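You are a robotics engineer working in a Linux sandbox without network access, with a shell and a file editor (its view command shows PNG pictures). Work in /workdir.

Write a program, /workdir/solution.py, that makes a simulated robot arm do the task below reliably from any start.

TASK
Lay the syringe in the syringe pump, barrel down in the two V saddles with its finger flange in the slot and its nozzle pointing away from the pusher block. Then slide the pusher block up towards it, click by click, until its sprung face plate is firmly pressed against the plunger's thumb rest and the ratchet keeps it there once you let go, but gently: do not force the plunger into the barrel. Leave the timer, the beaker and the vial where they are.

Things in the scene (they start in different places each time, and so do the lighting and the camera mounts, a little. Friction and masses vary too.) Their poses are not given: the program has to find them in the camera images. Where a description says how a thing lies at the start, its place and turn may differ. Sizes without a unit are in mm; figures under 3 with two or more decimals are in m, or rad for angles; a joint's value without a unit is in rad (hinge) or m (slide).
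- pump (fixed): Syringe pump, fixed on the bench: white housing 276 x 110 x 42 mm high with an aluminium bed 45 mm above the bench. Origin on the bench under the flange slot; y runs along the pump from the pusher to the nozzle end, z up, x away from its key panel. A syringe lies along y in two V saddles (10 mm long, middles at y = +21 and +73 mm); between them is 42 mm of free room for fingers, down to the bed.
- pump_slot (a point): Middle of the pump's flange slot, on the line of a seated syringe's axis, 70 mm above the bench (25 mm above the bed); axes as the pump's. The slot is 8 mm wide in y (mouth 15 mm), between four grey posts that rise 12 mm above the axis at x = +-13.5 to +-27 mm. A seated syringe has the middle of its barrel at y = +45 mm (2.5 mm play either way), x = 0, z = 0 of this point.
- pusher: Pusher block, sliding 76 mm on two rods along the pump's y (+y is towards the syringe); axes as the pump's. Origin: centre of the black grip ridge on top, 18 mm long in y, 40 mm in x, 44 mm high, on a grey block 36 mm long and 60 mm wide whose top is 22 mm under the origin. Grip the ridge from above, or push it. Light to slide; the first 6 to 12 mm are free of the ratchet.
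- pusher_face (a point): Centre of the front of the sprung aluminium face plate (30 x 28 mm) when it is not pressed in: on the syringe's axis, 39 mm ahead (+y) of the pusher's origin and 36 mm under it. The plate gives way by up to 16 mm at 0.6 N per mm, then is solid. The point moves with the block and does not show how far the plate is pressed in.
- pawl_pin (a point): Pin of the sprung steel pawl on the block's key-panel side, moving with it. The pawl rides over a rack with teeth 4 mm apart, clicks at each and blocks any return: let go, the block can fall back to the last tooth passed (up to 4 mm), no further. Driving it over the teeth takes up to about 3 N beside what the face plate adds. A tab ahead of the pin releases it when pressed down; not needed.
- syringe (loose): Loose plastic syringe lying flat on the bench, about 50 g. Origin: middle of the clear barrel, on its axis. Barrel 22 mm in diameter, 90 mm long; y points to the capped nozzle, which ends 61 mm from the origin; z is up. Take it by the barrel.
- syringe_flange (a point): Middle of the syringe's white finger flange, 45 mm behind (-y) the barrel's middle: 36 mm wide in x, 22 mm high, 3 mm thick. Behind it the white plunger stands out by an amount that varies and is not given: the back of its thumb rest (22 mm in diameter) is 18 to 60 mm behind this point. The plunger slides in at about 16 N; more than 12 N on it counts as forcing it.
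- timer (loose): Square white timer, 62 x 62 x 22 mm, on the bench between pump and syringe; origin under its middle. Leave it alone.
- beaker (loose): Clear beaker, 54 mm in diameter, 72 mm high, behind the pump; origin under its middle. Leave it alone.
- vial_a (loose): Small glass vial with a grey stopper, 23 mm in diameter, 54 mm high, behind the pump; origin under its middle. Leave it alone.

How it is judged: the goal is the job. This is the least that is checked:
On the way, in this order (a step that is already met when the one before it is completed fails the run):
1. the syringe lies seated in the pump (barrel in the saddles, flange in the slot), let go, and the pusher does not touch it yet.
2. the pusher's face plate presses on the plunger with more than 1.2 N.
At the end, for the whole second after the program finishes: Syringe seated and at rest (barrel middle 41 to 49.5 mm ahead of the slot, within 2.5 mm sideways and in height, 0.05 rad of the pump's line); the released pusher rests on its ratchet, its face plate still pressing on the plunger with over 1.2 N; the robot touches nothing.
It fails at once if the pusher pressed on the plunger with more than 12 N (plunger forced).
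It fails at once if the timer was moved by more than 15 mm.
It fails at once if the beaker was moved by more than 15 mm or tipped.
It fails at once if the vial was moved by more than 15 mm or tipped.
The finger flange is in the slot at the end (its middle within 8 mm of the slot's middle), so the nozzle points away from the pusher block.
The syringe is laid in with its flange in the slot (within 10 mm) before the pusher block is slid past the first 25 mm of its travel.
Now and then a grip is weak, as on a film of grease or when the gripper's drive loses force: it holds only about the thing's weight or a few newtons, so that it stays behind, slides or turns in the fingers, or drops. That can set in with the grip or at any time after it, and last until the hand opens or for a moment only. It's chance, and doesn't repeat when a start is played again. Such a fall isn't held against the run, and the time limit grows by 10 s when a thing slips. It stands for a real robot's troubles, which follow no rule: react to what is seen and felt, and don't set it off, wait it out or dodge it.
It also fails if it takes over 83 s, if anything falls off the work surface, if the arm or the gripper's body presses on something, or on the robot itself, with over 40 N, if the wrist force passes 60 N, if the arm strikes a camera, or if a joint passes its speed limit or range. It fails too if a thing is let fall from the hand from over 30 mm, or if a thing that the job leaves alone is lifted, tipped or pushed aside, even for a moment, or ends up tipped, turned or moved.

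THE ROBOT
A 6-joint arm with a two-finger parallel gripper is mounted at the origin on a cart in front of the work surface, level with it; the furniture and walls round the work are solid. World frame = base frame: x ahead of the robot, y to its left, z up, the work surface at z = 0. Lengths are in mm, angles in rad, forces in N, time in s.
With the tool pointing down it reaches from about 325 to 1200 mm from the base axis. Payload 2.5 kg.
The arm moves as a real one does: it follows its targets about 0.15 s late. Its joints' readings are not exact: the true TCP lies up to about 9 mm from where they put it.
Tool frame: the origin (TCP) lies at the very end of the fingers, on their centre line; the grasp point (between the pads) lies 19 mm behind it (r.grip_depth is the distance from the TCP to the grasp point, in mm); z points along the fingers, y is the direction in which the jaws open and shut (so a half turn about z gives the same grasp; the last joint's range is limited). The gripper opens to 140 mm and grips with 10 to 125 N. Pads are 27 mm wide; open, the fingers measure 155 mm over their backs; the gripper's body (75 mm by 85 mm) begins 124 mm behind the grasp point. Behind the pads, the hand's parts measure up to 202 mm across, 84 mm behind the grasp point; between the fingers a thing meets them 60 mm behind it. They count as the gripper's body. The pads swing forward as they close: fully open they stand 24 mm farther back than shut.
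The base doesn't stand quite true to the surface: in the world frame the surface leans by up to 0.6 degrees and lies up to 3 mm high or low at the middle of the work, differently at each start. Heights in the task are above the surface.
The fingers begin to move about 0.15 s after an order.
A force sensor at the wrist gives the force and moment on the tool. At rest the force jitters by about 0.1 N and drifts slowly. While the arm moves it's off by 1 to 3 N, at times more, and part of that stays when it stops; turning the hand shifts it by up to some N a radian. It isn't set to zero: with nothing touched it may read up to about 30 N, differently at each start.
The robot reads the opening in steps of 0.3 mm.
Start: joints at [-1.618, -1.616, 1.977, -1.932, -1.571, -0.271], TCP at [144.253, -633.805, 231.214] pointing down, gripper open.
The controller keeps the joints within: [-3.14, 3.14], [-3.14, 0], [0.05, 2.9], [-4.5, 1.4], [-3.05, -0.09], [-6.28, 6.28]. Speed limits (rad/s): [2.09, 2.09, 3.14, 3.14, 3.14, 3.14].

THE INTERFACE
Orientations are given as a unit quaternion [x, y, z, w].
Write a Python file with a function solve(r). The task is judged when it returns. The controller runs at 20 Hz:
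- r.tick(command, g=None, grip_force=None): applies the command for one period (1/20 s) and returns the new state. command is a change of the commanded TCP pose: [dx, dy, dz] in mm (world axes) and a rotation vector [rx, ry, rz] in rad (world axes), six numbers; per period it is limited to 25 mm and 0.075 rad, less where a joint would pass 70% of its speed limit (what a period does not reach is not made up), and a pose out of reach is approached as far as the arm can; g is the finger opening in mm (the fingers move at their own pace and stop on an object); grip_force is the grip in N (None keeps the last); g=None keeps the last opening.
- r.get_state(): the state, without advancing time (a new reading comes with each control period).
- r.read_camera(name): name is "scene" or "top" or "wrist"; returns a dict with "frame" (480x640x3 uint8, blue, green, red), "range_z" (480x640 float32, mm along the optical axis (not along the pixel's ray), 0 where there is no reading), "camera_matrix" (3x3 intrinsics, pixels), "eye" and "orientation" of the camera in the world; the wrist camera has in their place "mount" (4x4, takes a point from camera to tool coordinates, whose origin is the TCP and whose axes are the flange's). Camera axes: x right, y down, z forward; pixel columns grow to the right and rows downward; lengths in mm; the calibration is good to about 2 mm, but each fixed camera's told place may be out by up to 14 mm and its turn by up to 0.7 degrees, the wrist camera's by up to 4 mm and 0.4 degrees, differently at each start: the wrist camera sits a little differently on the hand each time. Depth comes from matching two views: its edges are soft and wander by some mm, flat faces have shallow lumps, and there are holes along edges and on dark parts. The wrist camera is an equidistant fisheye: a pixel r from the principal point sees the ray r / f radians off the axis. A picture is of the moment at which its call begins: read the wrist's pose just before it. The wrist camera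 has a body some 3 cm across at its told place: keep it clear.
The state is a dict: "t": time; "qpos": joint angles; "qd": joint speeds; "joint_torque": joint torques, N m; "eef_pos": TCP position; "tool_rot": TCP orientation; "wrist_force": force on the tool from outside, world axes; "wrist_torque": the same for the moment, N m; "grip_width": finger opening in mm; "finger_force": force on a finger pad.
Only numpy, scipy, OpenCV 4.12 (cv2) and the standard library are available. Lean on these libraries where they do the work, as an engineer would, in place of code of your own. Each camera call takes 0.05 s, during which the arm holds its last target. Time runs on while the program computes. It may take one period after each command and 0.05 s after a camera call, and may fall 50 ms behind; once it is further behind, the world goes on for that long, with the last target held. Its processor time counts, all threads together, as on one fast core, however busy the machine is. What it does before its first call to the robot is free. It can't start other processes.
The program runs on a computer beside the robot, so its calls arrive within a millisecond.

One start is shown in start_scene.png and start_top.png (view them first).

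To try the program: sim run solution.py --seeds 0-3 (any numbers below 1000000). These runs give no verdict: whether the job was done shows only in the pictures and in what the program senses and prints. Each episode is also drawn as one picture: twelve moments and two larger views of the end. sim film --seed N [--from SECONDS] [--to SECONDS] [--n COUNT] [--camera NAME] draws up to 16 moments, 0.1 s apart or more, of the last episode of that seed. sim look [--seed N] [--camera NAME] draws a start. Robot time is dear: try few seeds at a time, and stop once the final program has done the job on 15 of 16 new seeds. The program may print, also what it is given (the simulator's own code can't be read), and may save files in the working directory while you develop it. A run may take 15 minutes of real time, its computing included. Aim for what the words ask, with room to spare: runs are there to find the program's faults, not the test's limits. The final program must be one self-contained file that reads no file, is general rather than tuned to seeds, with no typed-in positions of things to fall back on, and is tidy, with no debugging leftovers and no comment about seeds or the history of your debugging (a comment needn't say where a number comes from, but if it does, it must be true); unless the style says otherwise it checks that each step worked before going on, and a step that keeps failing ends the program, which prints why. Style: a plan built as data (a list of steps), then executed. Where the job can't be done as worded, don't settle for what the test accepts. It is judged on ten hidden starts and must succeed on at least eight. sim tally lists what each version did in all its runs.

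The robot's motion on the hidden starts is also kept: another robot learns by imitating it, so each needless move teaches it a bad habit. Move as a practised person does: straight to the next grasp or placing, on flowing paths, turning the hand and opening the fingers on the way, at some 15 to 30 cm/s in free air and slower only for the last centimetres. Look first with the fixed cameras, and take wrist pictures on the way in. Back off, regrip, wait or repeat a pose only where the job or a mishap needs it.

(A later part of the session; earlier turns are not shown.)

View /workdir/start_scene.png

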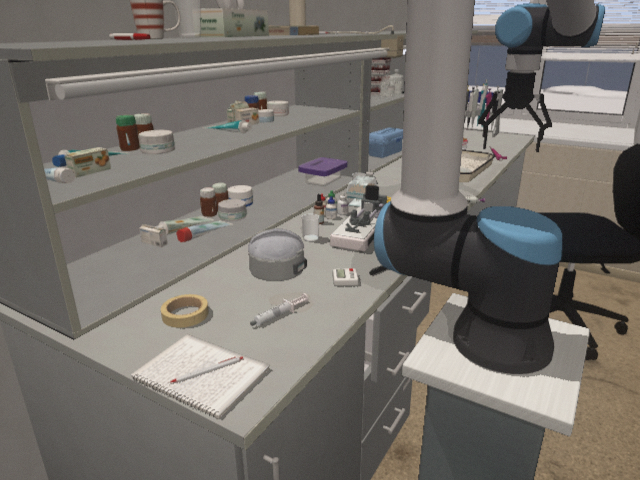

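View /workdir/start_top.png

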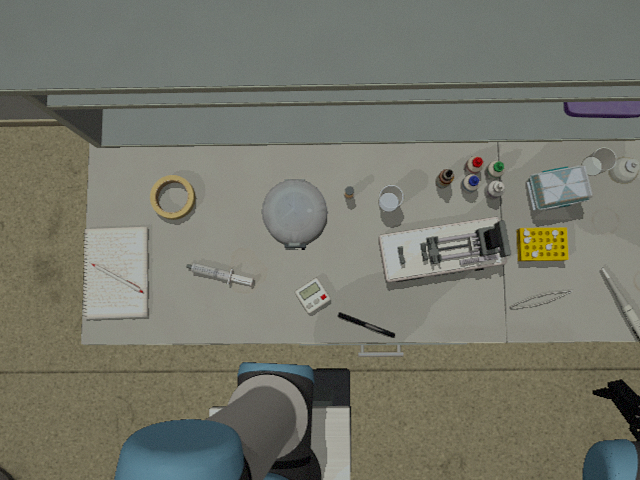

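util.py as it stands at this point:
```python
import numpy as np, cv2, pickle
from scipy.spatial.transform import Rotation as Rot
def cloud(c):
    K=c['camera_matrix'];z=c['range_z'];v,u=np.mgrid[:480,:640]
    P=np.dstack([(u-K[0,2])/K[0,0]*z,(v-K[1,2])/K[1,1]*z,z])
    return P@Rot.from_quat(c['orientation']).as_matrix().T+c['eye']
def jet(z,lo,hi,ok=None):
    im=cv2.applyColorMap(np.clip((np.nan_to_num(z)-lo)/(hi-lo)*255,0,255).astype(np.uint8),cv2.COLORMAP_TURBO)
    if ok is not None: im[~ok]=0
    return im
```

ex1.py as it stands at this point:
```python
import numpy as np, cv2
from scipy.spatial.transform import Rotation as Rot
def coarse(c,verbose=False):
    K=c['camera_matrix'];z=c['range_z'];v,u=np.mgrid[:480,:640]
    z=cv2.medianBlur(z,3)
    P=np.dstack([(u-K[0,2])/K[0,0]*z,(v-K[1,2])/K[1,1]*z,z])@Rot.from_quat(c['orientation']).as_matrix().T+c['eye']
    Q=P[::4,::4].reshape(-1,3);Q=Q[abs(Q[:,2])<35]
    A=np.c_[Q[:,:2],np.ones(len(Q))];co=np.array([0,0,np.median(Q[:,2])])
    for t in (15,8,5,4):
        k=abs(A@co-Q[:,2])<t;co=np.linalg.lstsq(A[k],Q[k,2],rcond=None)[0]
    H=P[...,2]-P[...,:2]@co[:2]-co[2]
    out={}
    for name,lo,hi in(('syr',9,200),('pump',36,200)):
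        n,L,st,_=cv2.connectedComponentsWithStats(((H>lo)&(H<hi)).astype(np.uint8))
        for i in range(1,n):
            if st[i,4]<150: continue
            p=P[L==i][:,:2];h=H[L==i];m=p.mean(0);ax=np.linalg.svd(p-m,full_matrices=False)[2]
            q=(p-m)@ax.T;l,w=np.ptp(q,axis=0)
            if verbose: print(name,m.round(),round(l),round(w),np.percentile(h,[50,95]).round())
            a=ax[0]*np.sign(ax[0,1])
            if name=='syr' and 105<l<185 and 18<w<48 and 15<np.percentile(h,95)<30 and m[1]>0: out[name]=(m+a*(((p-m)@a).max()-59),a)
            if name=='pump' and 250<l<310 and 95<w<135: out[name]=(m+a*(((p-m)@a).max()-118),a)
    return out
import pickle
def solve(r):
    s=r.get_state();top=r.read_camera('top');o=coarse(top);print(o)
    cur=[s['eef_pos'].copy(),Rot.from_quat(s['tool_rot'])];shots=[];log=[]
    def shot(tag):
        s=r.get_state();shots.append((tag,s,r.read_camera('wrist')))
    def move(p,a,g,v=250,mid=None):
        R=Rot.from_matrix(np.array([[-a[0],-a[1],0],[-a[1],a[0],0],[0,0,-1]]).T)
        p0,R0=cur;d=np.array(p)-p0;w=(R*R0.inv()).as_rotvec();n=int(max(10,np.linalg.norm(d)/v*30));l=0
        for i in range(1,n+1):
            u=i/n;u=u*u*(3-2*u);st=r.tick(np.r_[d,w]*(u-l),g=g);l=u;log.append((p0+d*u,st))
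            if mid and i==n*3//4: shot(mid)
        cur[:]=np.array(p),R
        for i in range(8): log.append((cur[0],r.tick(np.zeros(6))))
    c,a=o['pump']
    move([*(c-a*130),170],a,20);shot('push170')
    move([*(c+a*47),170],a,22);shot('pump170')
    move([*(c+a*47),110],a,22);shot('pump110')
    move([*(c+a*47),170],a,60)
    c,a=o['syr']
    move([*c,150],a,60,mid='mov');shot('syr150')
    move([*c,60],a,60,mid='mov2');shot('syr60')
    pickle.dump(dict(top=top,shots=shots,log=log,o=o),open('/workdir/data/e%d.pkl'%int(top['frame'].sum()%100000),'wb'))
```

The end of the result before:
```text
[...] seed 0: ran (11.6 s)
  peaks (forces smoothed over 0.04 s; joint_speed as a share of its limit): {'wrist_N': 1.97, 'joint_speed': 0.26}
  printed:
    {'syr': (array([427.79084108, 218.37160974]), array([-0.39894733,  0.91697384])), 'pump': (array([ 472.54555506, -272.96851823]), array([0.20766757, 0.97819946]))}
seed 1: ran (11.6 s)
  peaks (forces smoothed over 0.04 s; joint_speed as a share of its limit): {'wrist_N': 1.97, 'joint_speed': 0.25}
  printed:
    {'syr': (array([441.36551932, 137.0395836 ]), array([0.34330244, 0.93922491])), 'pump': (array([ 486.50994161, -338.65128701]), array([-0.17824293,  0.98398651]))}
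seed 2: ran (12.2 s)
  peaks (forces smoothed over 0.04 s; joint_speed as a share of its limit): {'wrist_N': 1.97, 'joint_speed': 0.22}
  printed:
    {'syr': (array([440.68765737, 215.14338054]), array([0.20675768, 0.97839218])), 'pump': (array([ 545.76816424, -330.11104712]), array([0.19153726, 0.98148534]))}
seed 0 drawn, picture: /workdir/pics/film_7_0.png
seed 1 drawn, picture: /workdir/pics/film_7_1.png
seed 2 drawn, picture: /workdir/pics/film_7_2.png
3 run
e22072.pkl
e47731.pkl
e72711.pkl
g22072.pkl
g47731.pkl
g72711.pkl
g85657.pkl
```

```bash
cd /workdir; cat >> util.py <<'E'
def wpose(s,c):
    T=np.eye(4);T[:3,:3]=Rot.from_quat(s['tool_rot']).as_matrix();T[:3,3]=s['eef_pos'];return T@c['mount']
def wrays(K):
    v,u=np.mgrid[:480,:640];x=(u-K[0,2])/K[0,0];y=(v-K[1,2])/K[1,1];th=np.hypot(x,y)+1e-9;k=np.tan(th)/th
    return np.dstack([x*k,y*k,np.ones_like(x)])
def wcloud(s,c,T=None):
    T=wpose(s,c) if T is None else T
    return (wrays(c['camera_matrix'])*c['range_z'][...,None])@T[:3,:3].T+T[:3,3]
def proj(P,T,K):
    q=(P-T[:3,3])@T[:3,:3];r=np.hypot(q[...,0],q[...,1])+1e-9;k=np.arctan2(r,q[...,2])/r*K[0,0]
    return np.stack([q[...,0]*k+K[0,2],q[...,1]*k+K[1,2]],-1)
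E
python3 -c "
from util import *
d=pickle.load(open('data/e72711.pkl','rb'));I=[];D=[]
for t,s,c in d['shots']:
    if t=='mov2':continue
    I.append(c['frame']);D.append(jet(wcloud(s,c)[...,2],-10,130 if t[0]=='p' else 40,c['range_z']>0))
cv2.imwrite('m.png',np.vstack([np.hstack(I[:3]),np.hstack(D[:3]),np.hstack(I[3:]),np.hstack(D[3:])]))
np.set_printoptions(precision=2,suppress=True,linewidth=200)
for p,s in d['log'][::3]: print(round(s['t'],2),p,s['eef_pos']-p,s['wrist_force'],round(s['grip_width'],1))
"
```

View /workdir/m.png

```text
0.1 [ 144.66 -633.46  231.11] [-0.41 -0.37  0.13] [  4.82   9.06 -15.38] 140.0
0.25 [ 150.68 -628.79  229.89] [-5.04 -3.97  1.08] [  4.28   8.7  -15.96] 130.0
0.4 [ 163.05 -619.2   227.38] [-10.74  -8.42   2.21] [  4.02   8.76 -15.2 ] 92.7
0.55 [ 180.77 -605.46  223.78] [-15.72 -12.33   3.24] [  4.26   9.14 -16.27] 55.0
0.7 [ 202.83 -588.35  219.3 ] [-19.79 -15.57   4.08] [  3.86   8.88 -15.48] 20.7
0.85 [ 228.24 -568.65  214.14] [-22.93 -18.08   4.74] [  4.99   8.3  -15.29] 20.0
1.0 [ 255.99 -547.13  208.5 ] [-25.14 -19.91   5.21] [  4.68   9.22 -16.04] 20.0
1.15 [ 285.08 -524.57  202.59] [-26.47 -20.97   5.47] [  5.32   9.06 -15.59] 20.0
1.3 [ 314.5  -501.76  196.62] [-26.83 -21.3    5.54] [  4.12   9.11 -15.65] 20.0
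1.45 [ 343.25 -479.46  190.78] [-26.35 -20.9    5.44] [  4.99   8.4  -15.68] 20.0
1.6 [ 370.33 -458.47  185.28] [-24.95 -19.81   5.14] [  5.39  10.1  -15.63] 20.0
1.75 [ 394.73 -439.54  180.32] [-22.65 -17.95   4.65] [  5.32   9.94 -16.1 ] 20.0
1.9 [ 415.46 -423.47  176.11] [-19.4  -15.34   4.  ] [  5.93   8.94 -15.63] 20.0
2.05 [ 431.51 -411.02  172.85] [-15.21 -11.98   3.12] [  6.48   9.21 -15.54] 20.0
2.2 [ 441.87 -402.99  170.75] [-10.13  -7.91   2.03] [  4.92   9.46 -15.65] 20.0
2.35 [ 445.55 -400.13  170.  ] [-4.1  -3.18  0.81] [  6.03   9.09 -16.08] 20.0
2.5 [ 445.55 -400.13  170.  ] [-0.59 -0.47  0.13] [  5.51   8.99 -15.81] 20.0
2.65 [ 445.55 -400.13  170.  ] [-0.06 -0.06  0.01] [  5.83   8.98 -15.7 ] 20.0
2.85 [ 445.79 -398.99  170.  ] [-0.24 -1.17  0.01] [  5.4    8.66 -15.69] 20.0
3.0 [ 449.04 -383.68  170.  ] [ -2.7  -12.9    0.03] [  5.03   7.24 -15.58] 22.0
3.15 [ 455.08 -355.25  170.  ] [ -5.17 -24.78   0.01] [  5.4    8.27 -15.98] 22.0
3.3 [ 462.62 -319.74  170.  ] [ -6.52 -31.87   0.02] [  5.28   8.19 -16.07] 22.0
3.45 [ 470.37 -283.23  170.  ] [ -6.74 -33.46   0.06] [  5.07   9.   -14.73] 22.0
3.6 [ 477.05 -251.77  170.  ] [ -5.85 -29.46   0.15] [  4.79   9.16 -16.58] 22.0
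3.75 [ 481.37 -231.41  170.  ] [ -3.96 -19.8    0.03] [  5.55   9.92 -16.09] 22.0
3.9 [ 482.31 -226.99  170.  ] [-1.13 -5.85  0.07] [  5.75   9.84 -16.1 ] 22.0
4.05 [ 482.31 -226.99  170.  ] [-0.12 -0.74  0.04] [  5.35   9.53 -15.72] 22.0
4.2 [ 482.31 -226.99  170.  ] [-0.01 -0.11  0.04] [  5.41   9.32 -15.48] 22.0
4.4 [ 482.31 -226.99  163.76] [ 0.08 -0.06  5.94] [  5.11   9.24 -14.95] 22.0
4.55 [ 482.31 -226.99  140.  ] [ 0.28 -0.23 20.1 ] [  5.79   9.66 -14.93] 22.0
4.7 [ 482.31 -226.99  116.24] [ 0.26 -0.22 21.4 ] [  5.18   8.55 -15.19] 22.0
4.85 [ 482.31 -226.99  110.  ] [-0.04  0.03  7.13] [  5.56   8.37 -17.06] 22.0
5.0 [ 482.31 -226.99  110.  ] [-0.16  0.14  0.79] [  5.19   8.92 -15.98] 22.0
5.15 [ 482.31 -226.99  110.  ] [-0.04  0.03  0.08] [  5.09   8.9  -15.65] 22.0
5.35 [ 482.31 -226.99  116.24] [-0.09  0.07 -5.93] [  5.34   9.13 -15.79] 22.0
5.5 [ 482.31 -226.99  140.  ] [ -0.25   0.18 -20.21] [  4.88   8.77 -16.85] 44.3
5.65 [ 482.31 -226.99  163.76] [  0.05  -0.08 -21.46] [  4.86   8.97 -14.99] 59.9
5.8 [ 482.31 -226.99  170.  ] [ 0.32 -0.31 -7.07] [  5.44   9.08 -14.28] 59.9
5.95 [ 482.31 -226.99  170.  ] [ 0.21 -0.18 -0.74] [  5.78   8.77 -15.38] 59.9
6.1 [ 482.31 -226.99  170.  ] [ 0.05 -0.06 -0.07] [  5.41   9.51 -15.64] 59.9
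6.25 [ 482.08 -225.14  169.92] [ 0.24 -1.77  0.09] [  5.34   9.   -15.84] 59.9
6.4 [ 480.94 -215.85  169.5 ] [ 1.   -7.89  0.36] [  5.35   8.31 -15.76] 59.9
6.55 [ 478.95 -199.61  168.77] [  1.79 -14.28   0.69] [  4.68   8.06 -15.7 ] 59.9
6.7 [ 476.24 -177.4   167.77] [  2.52 -19.85   0.94] [  6.43   8.6  -15.15] 59.9
6.85 [ 472.9  -150.18  166.55] [  3.16 -24.56   1.14] [  6.16   8.68 -14.79] 59.9
7.0 [ 469.08 -118.93  165.15] [  3.74 -28.39   1.37] [  5.2    8.9  -15.33] 59.9
7.15 [464.88 -84.6  163.61] [  4.15 -31.28   1.49] [  5.54   9.08 -14.48] 59.9
7.3 [460.42 -48.17 161.97] [  4.48 -33.29   1.58] [  5.2    8.72 -15.89] 59.9
7.45 [455.82 -10.61 160.28] [  4.68 -34.47   1.62] [  4.84   9.84 -15.65] 59.9
7.6 [451.2   27.11 158.59] [  4.79 -34.76   1.66] [  5.19   9.33 -15.97] 59.9
7.75 [446.68  64.02 156.93] [  4.66 -34.11   1.57] [  4.24   9.31 -15.26] 59.9
7.9 [442.38  99.15 155.35] [  4.45 -32.6    1.5 ] [  4.83  10.29 -14.95] 59.9
8.05 [438.42 131.54 153.9 ] [  4.14 -30.22   1.42] [  4.44   9.99 -16.14] 59.9
8.25 [434.91 160.22 152.61] [  2.83 -21.91   0.99] [  4.73   8.26 -15.48] 59.9
8.4 [431.97 184.21 151.53] [  2.91 -22.03   1.03] [  4.42   9.25 -14.92] 59.9
8.55 [429.73 202.54 150.71] [  2.3 -17.5   0.8] [  4.42   9.51 -15.73] 59.9
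8.7 [428.3  214.25 150.18] [  1.52 -11.56   0.57] [  4.33   9.46 -15.23] 59.9
8.85 [427.79 218.37 150.  ] [ 0.59 -4.65  0.23] [  4.08  10.08 -15.81] 59.9
9.0 [427.79 218.37 150.  ] [ 0.08 -0.68  0.07] [  4.17   9.11 -15.33] 59.9
9.15 [427.79 218.37 150.  ] [ 0.01 -0.08  0.01] [  4.17   8.99 -15.59] 59.9
9.35 [427.79 218.37 147.48] [ 0.01 -0.02  2.5 ] [  4.28   8.93 -15.34] 59.9
9.5 [427.79 218.37 118.32] [ 0.51  0.04 24.37] [  4.03   9.52 -13.78] 59.9
9.65 [427.79 218.37  79.44] [ 0.82  0.08 34.23] [  4.99   8.44 -14.71] 59.9
9.85 [427.79 218.37  60.  ] [ 0.1  -0.   15.71] [  4.65   9.39 -15.66] 59.9
10.0 [427.79 218.37  60.  ] [-0.3  -0.07  2.26] [  4.18   9.43 -16.64] 59.9
10.15 [427.79 218.37  60.  ] [-0.08 -0.03  0.25] [  4.73   9.82 -15.49] 59.9
```

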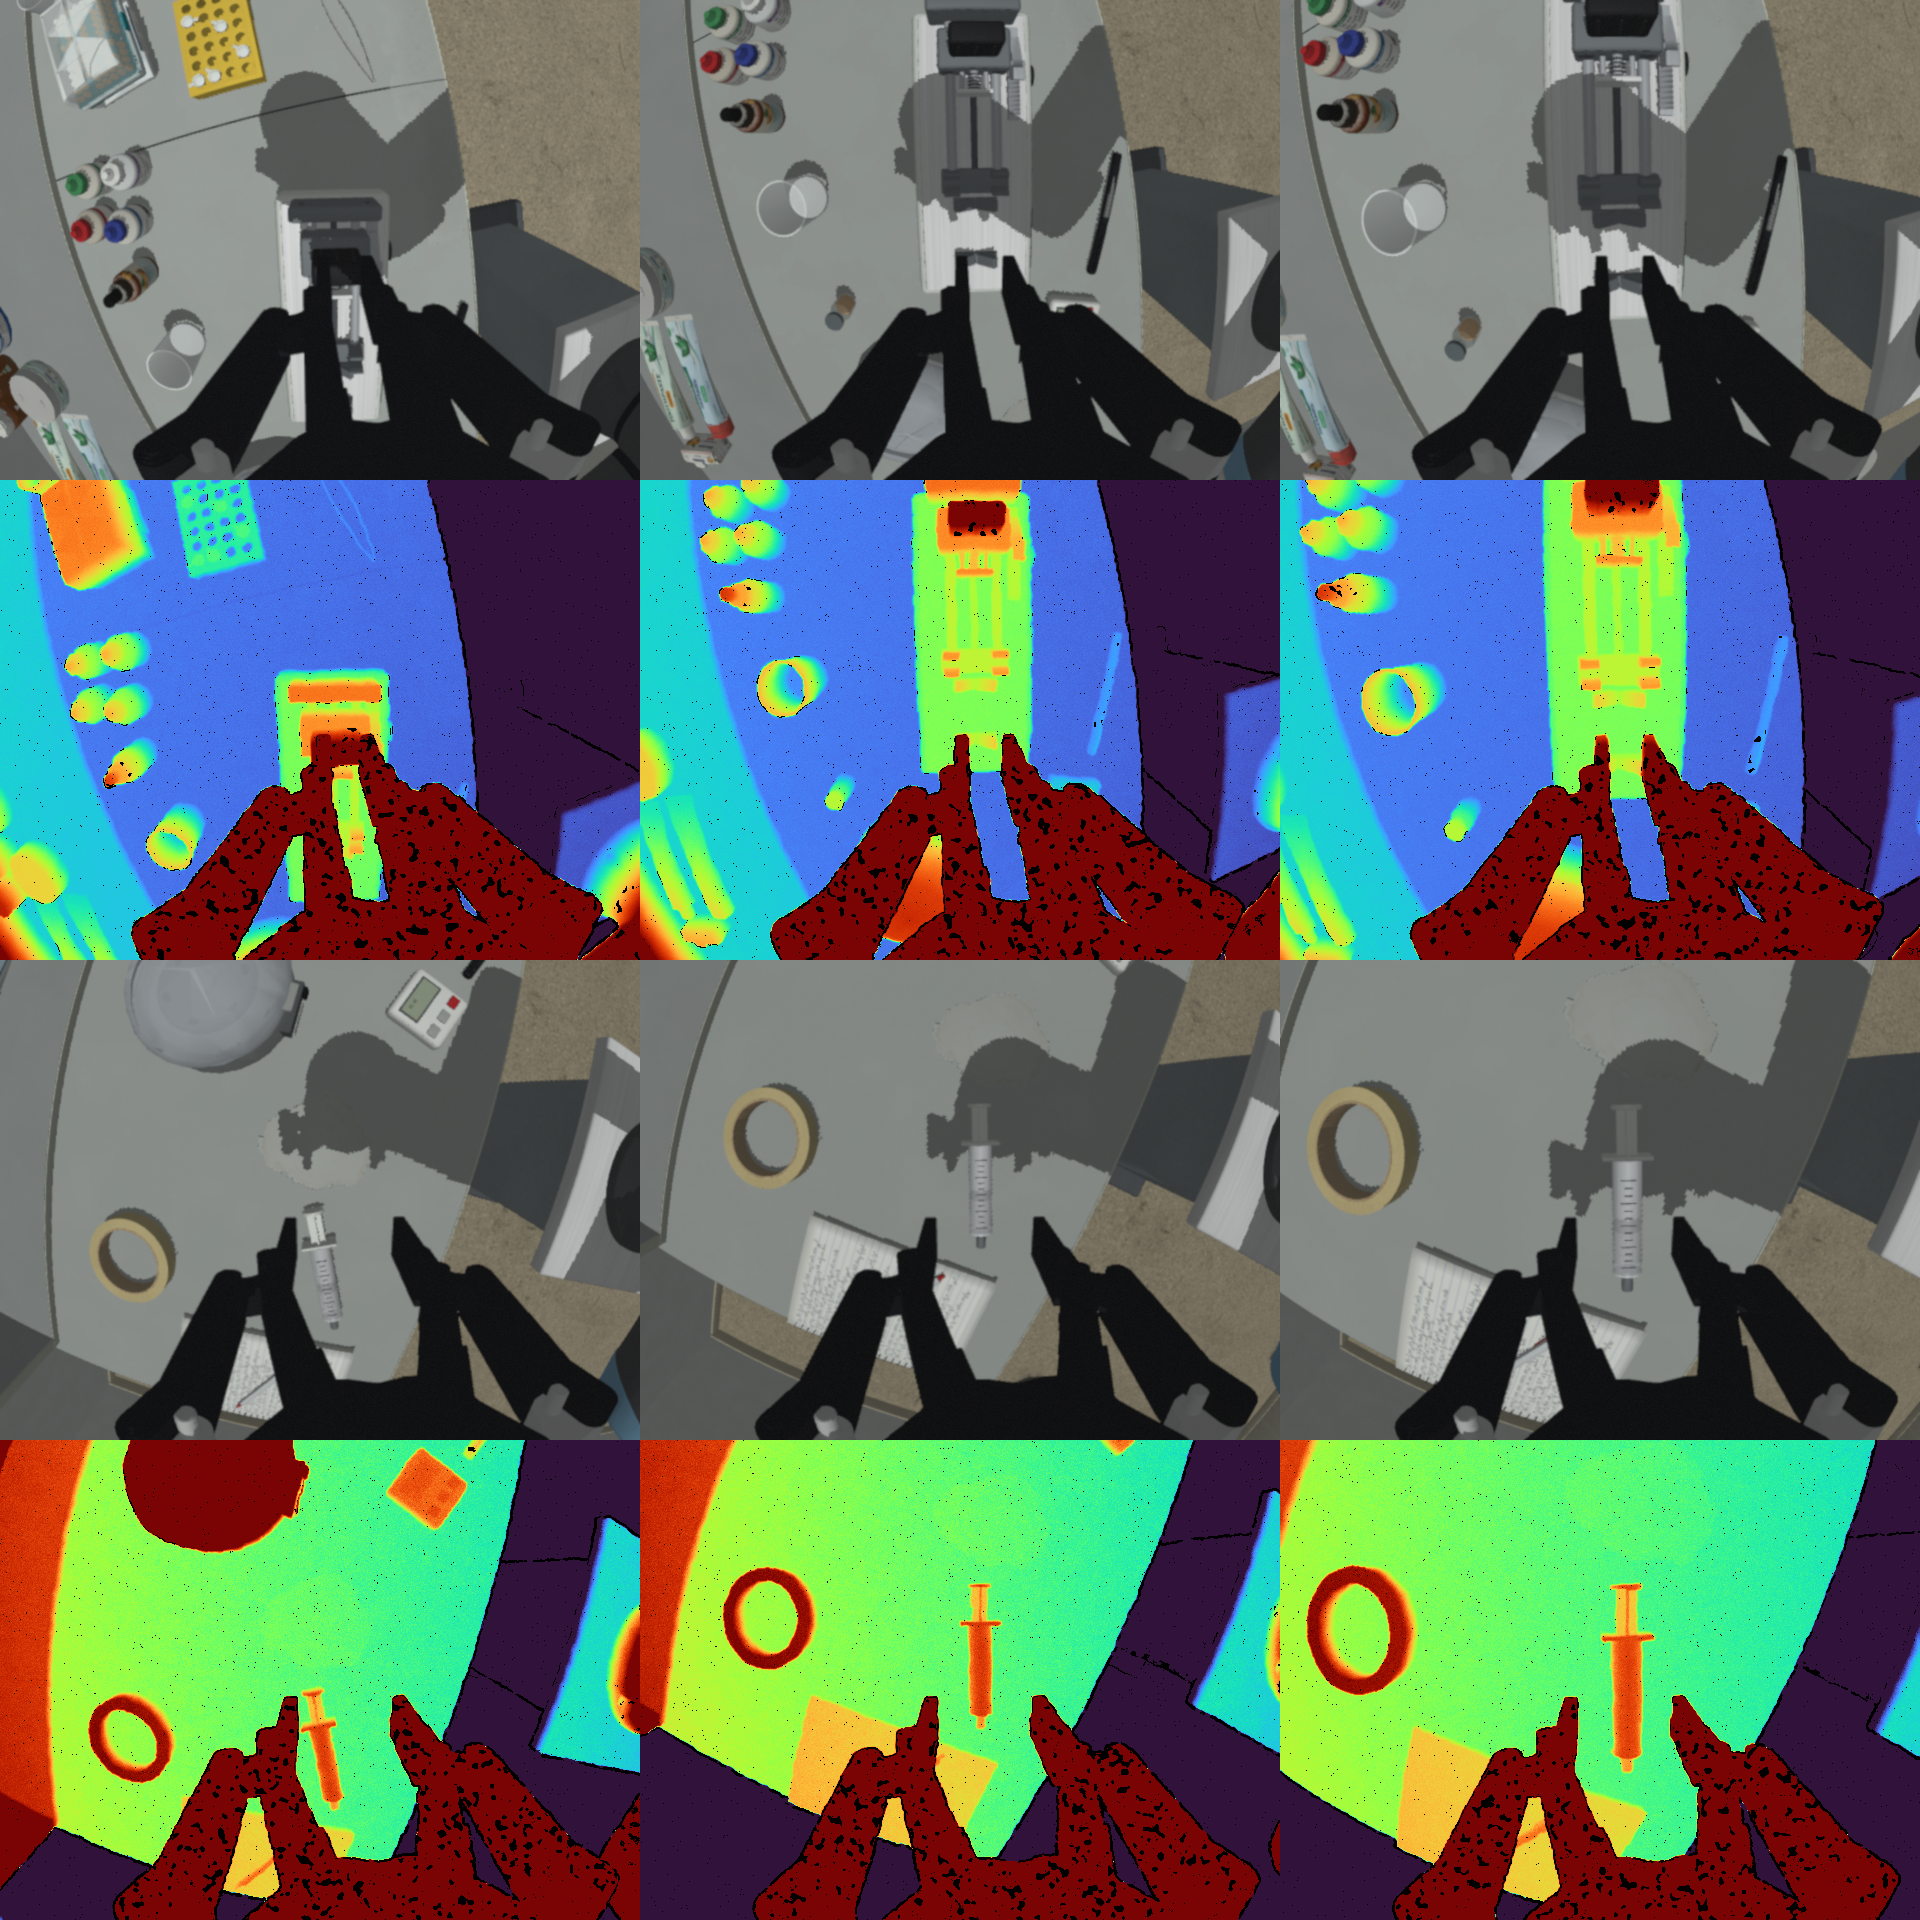

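```bash
cd /workdir; cat >> util.py <<'E'
def plane(P,ok,c,rad=220):
    Q=P[::4,::4][ok[::4,::4]];Q=Q[(abs(Q[:,2])<25)&(np.linalg.norm(Q[:,:2]-c,axis=1)<rad)]
    A=np.c_[Q[:,:2]-c,np.ones(len(Q))];co=np.array([0,0,np.median(Q[:,2])])
    for t in (8,4,2,2):
        k=abs(A@co-Q[:,2])<t;co=np.linalg.lstsq(A[k],Q[k,2],rcond=None)[0]
    return co,(A@co-Q[:,2])[k].std()
def ortho(L,col,xr,yr,sc):
    im=np.zeros((int((xr[1]-xr[0])*sc),int((yr[1]-yr[0])*sc),3),np.uint8)
    k=(L[:,0]>xr[0])&(L[:,0]<xr[1])&(L[:,1]>yr[0])&(L[:,1]<yr[1]);L=L[k];col=col[k]
    for i in np.argsort(L[:,2]): cv2.circle(im,(int((L[i,1]-yr[0])*sc),int((L[i,0]-xr[0])*sc)),3,col[i].tolist(),-1)
    for y in range(-200,200,10):
        x=int((y-yr[0])*sc);cv2.line(im,(x,0),(x,10),(255,255,255));cv2.putText(im,str(y),(x-12,22),0,.35,(255,255,255))
    for x in range(-60,70,10):
        y=int((x-xr[0])*sc);cv2.line(im,(0,y),(10,y),(255,255,255));cv2.putText(im,str(x),(12,y+3),0,.35,(255,255,255))
    return im
E
python3 -c "
from util import *
np.set_printoptions(precision=4,suppress=True)
R=[]
for n in (72711,22072,47731):
  d=pickle.load(open('data/e%d.pkl'%n,'rb'))
  for t,s,c in d['shots']:
    o,a=d['o']['pump' if t[0]=='p' else 'syr'];P=wcloud(s,c);ok=c['range_z']>0
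    co,sd=plane(P,ok,o);print(n,t,co,round(sd,2))
    z=np.r_[-co[:2],1];z/=np.linalg.norm(z);y=np.r_[a,a@co[:2]];y/=np.linalg.norm(y)
    L=(P[ok]-np.r_[o,co[2]])@np.c_[np.cross(y,z),y,z]
    if t=='pump170':
      k=L[:,2]<140
      R.append(ortho(L[k],jet(L[k,2][:,None],40,95)[:,0],(-65,65),(-190,125),5))
      if n==22072: R.append(ortho(L[k],c['frame'][ok][k],(-65,65),(-190,125),5))
cv2.imwrite('m.png',np.vstack(R[:3]))
R=[]
for n in (72711,22072,47731):
  d=pickle.load(open('data/e%d.pkl'%n,'rb'));q=[]
  for t,s,c in d['shots']:
    if t in('pump110','syr60'):
      P=wcloud(s,c);sl=np.s_[130:340,280:410] if t[0]=='s' else np.s_[70:280,275:405]
      q+=[c['frame'][sl],jet(P[...,2],*((40,100) if t[0]=='p' else (-10,40)),c['range_z']>0)[sl]]
  R.append(np.hstack(q))
cv2.imwrite('m2.png',cv2.resize(np.vstack(R),None,fx=3.2,fy=3.2,interpolation=cv2.INTER_CUBIC))
"
```

View /workdir/m.png

View /workdir/m2.png

```text
72711 push170 [ 0.008  -0.005   7.8192] 0.77
72711 pump170 [ 0.011  -0.0035  9.044 ] 0.76
72711 pump110 [ 0.0109 -0.0039  8.6446] 0.73
72711 mov [ 0.0149  0.0036 10.7891] 0.78
72711 syr150 [ 0.0147  0.0068 11.0868] 0.77
72711 mov2 [ 0.0147  0.0067 10.6422] 0.76
72711 syr60 [ 0.015   0.0067 10.395 ] 0.73
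22072 push170 [-0.0043 -0.0092  6.1721] 0.76
22072 pump170 [-0.0025 -0.0087  7.5452] 0.78
22072 pump110 [-0.0027 -0.0087  7.1424] 0.74
22072 mov [ 0.0032 -0.0047  6.4722] 0.76
22072 syr150 [ 0.0043 -0.0025  6.8414] 0.76
22072 mov2 [ 0.0035 -0.0024  6.4073] 0.74
22072 syr60 [ 0.004  -0.0023  6.1143] 0.72
47731 push170 [ 0.0025 -0.0027  1.4166] 0.76
47731 pump170 [ 0.0046 -0.0016  2.77  ] 0.78
47731 pump110 [ 0.0044 -0.0017  2.5035] 0.74
47731 mov [0.0088 0.0029 5.086 ] 0.76
47731 syr150 [0.0091 0.0058 5.5563] 0.78
47731 mov2 [0.0087 0.0057 5.1872] 0.75
47731 syr60 [0.0092 0.0056 5.0471] 0.72
```

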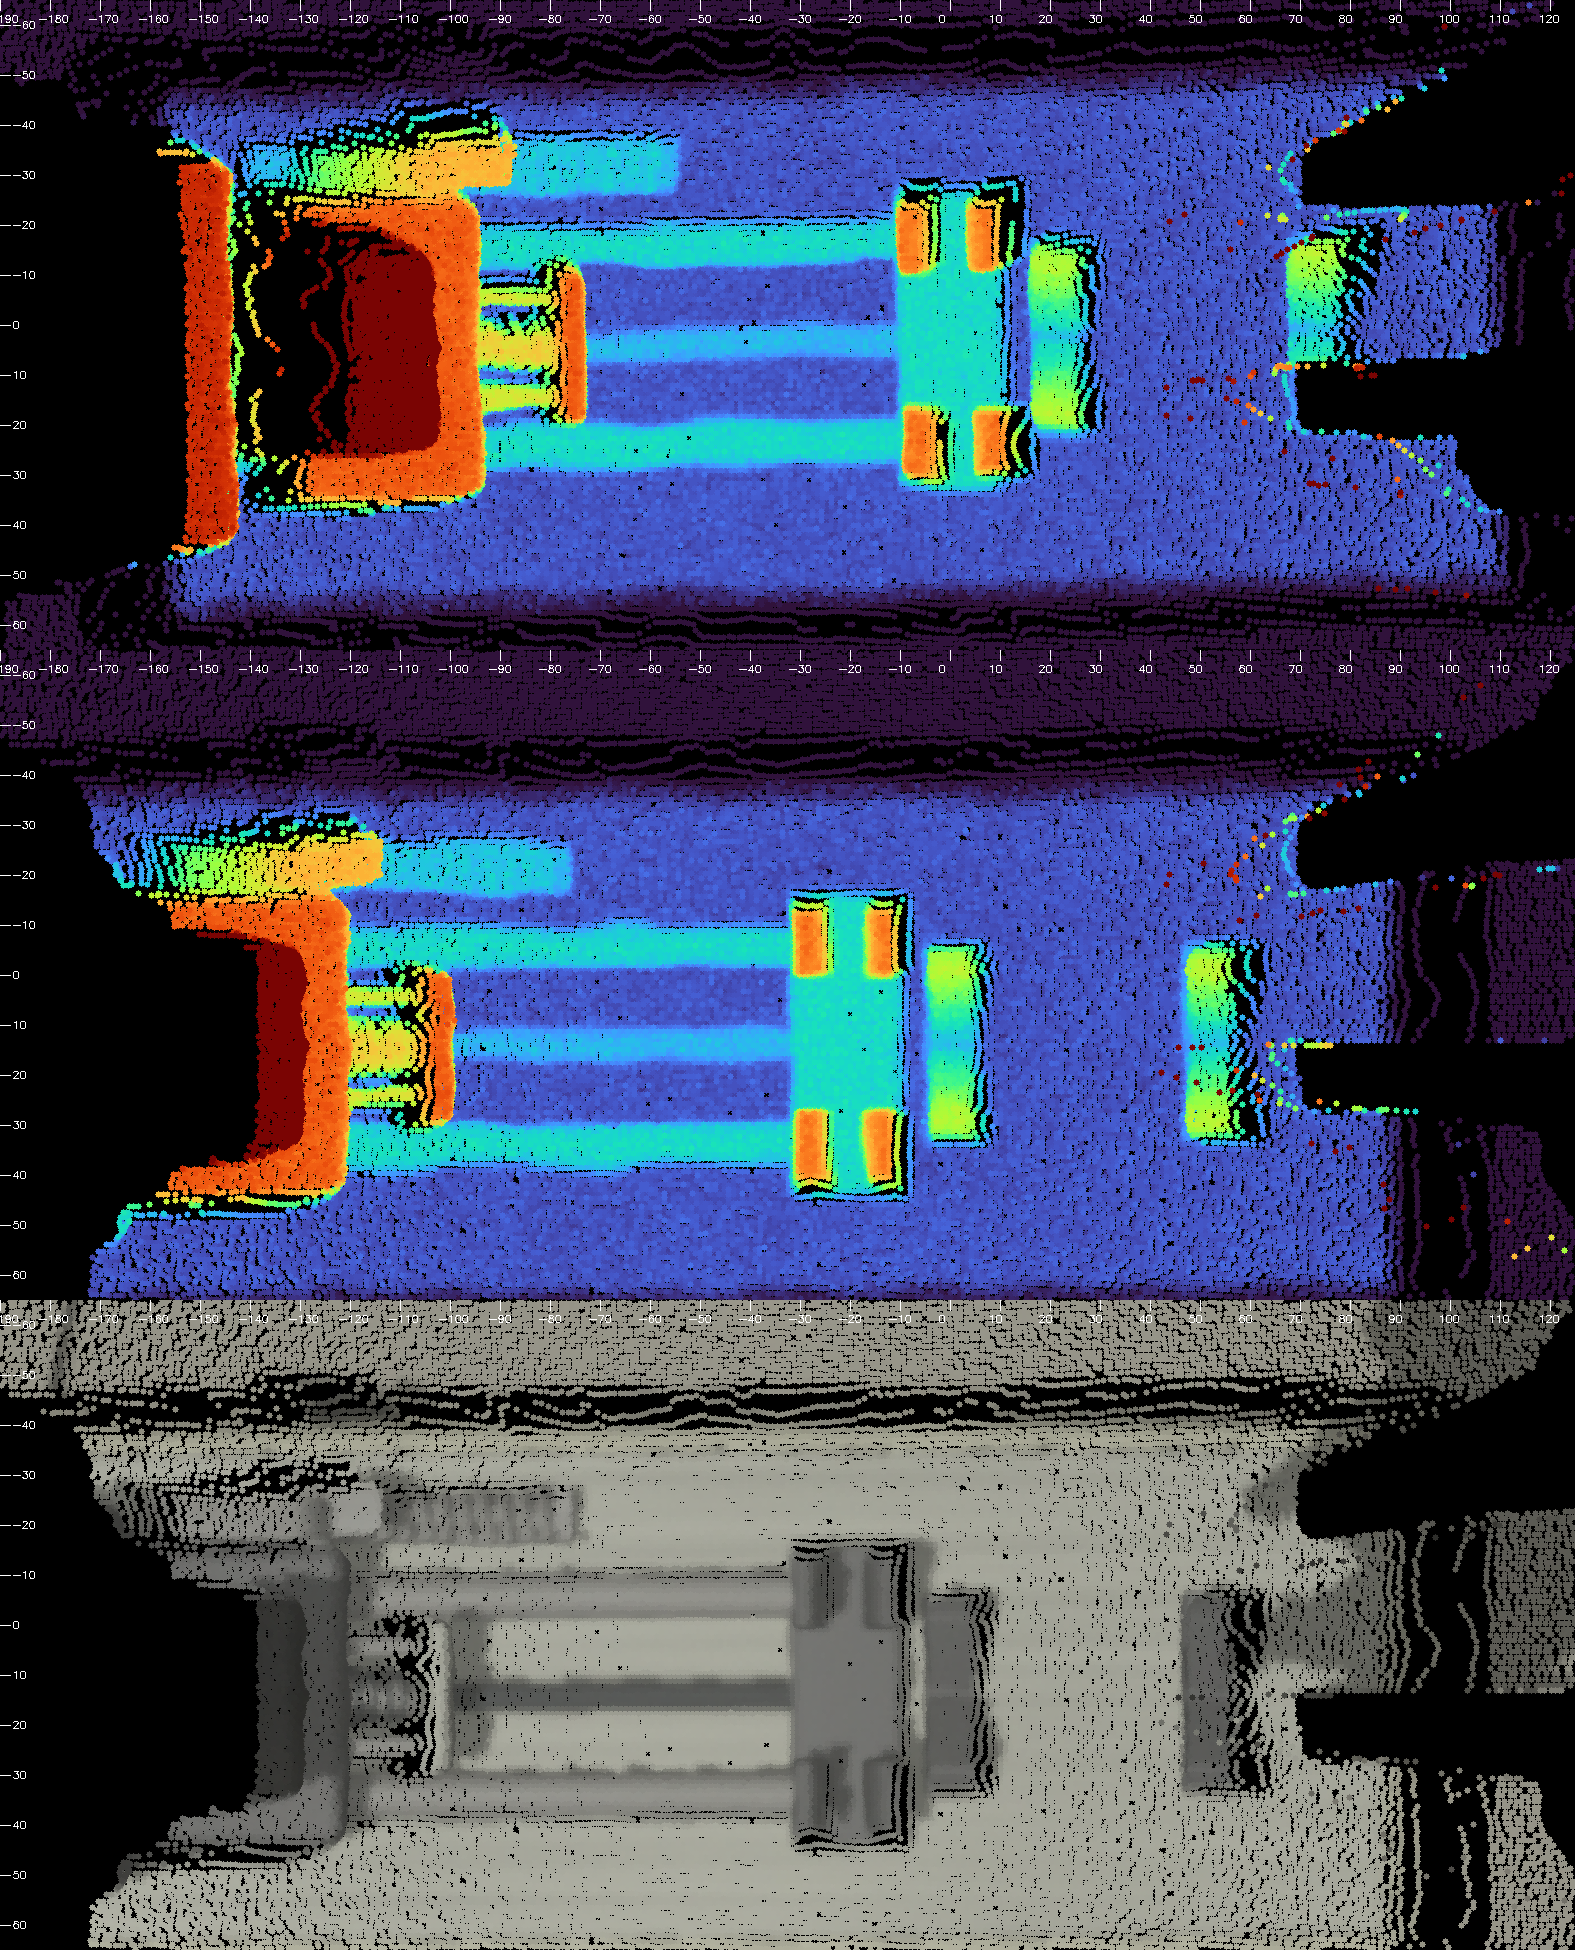

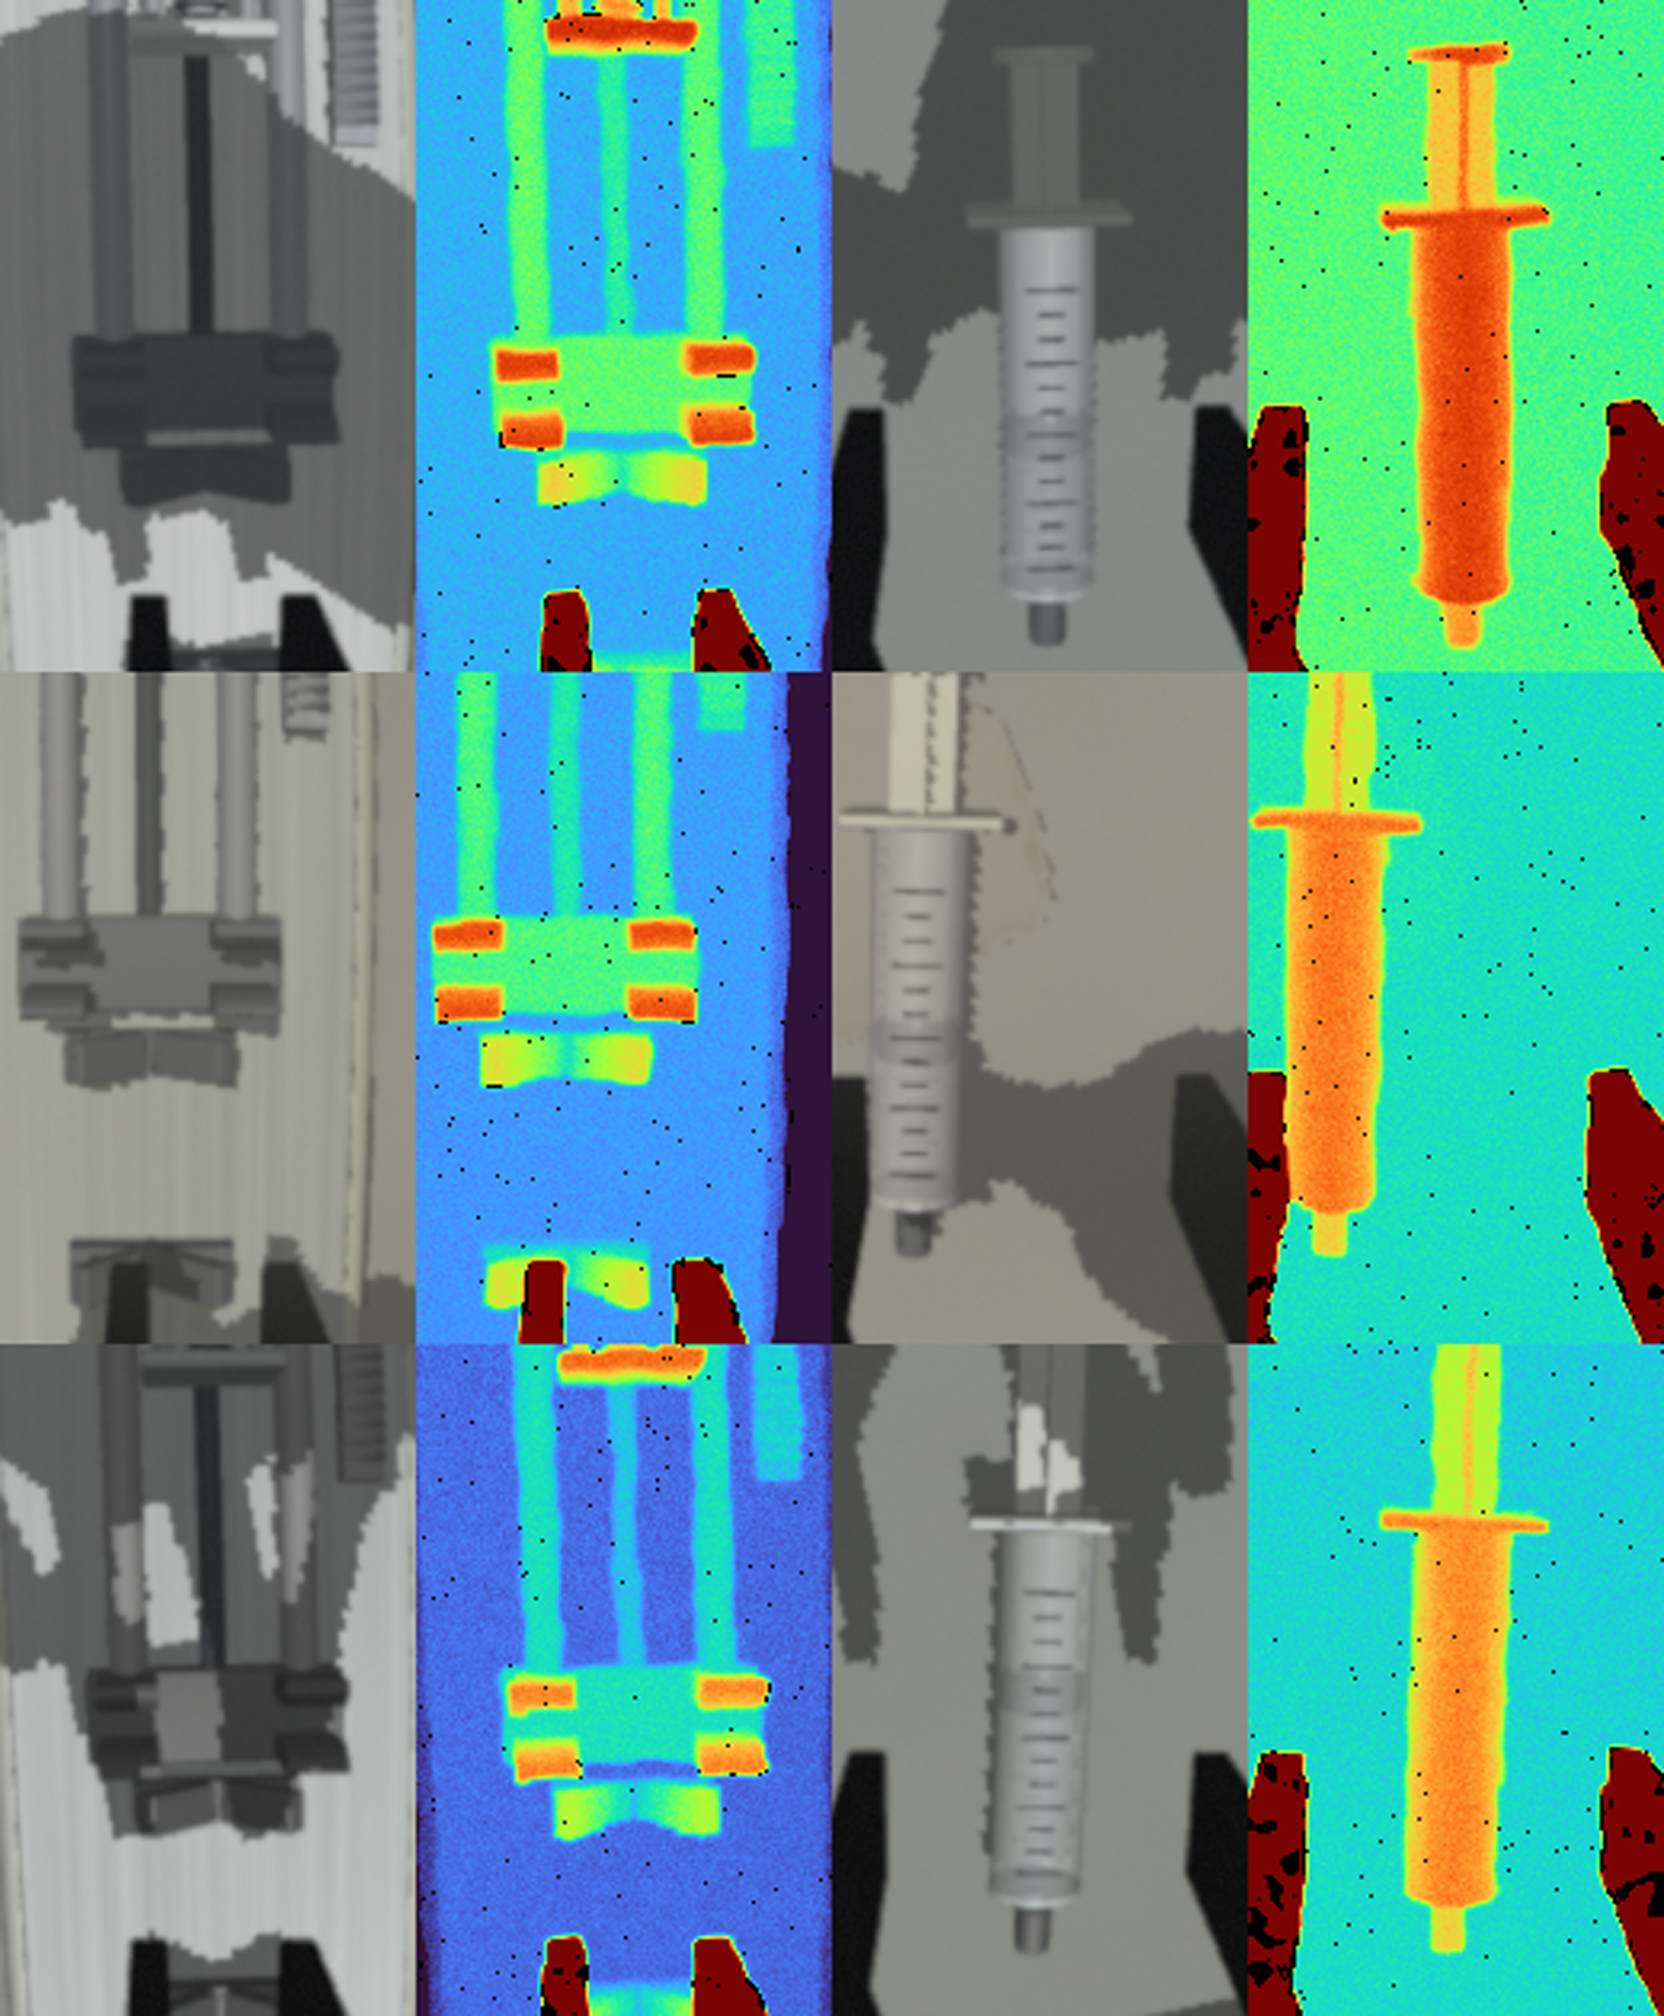

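```bash
cd /workdir; python3 -c "
from util import *
np.set_printoptions(precision=2,suppress=True,linewidth=200)
R=[]
for n in (72711,22072,47731,85657):
  c=pickle.load(open('data/g%d.pkl'%n,'rb'))['wrist'];P=wcloud(None,c,c['mount']);q=[]
  uv=proj(np.array([[13.5,-70,-24],[13.5,70,-24],[-13.5,-70,-24],[-13.5,70,-24],[13.5,-70,-64],[13.5,70,-64]]),c['mount'],c['camera_matrix'])
  for im in (np.clip(c['frame']*1.8,0,255).astype(np.uint8),jet(P[...,2],-90,0,c['range_z']>0)):
    im=cv2.resize(im,None,fx=5,fy=5,interpolation=cv2.INTER_CUBIC)
    for p in uv: cv2.circle(im,(int(p[0]*5+2),int(p[1]*5+2)),3,(255,0,255),-1)
    q+=[im[250*5:340*5,160*5:240*5],im[250*5:340*5,440*5:520*5]]
  R.append(np.hstack(q))
cv2.imwrite('m.png',np.vstack(R))
"
```

View /workdir/m.png

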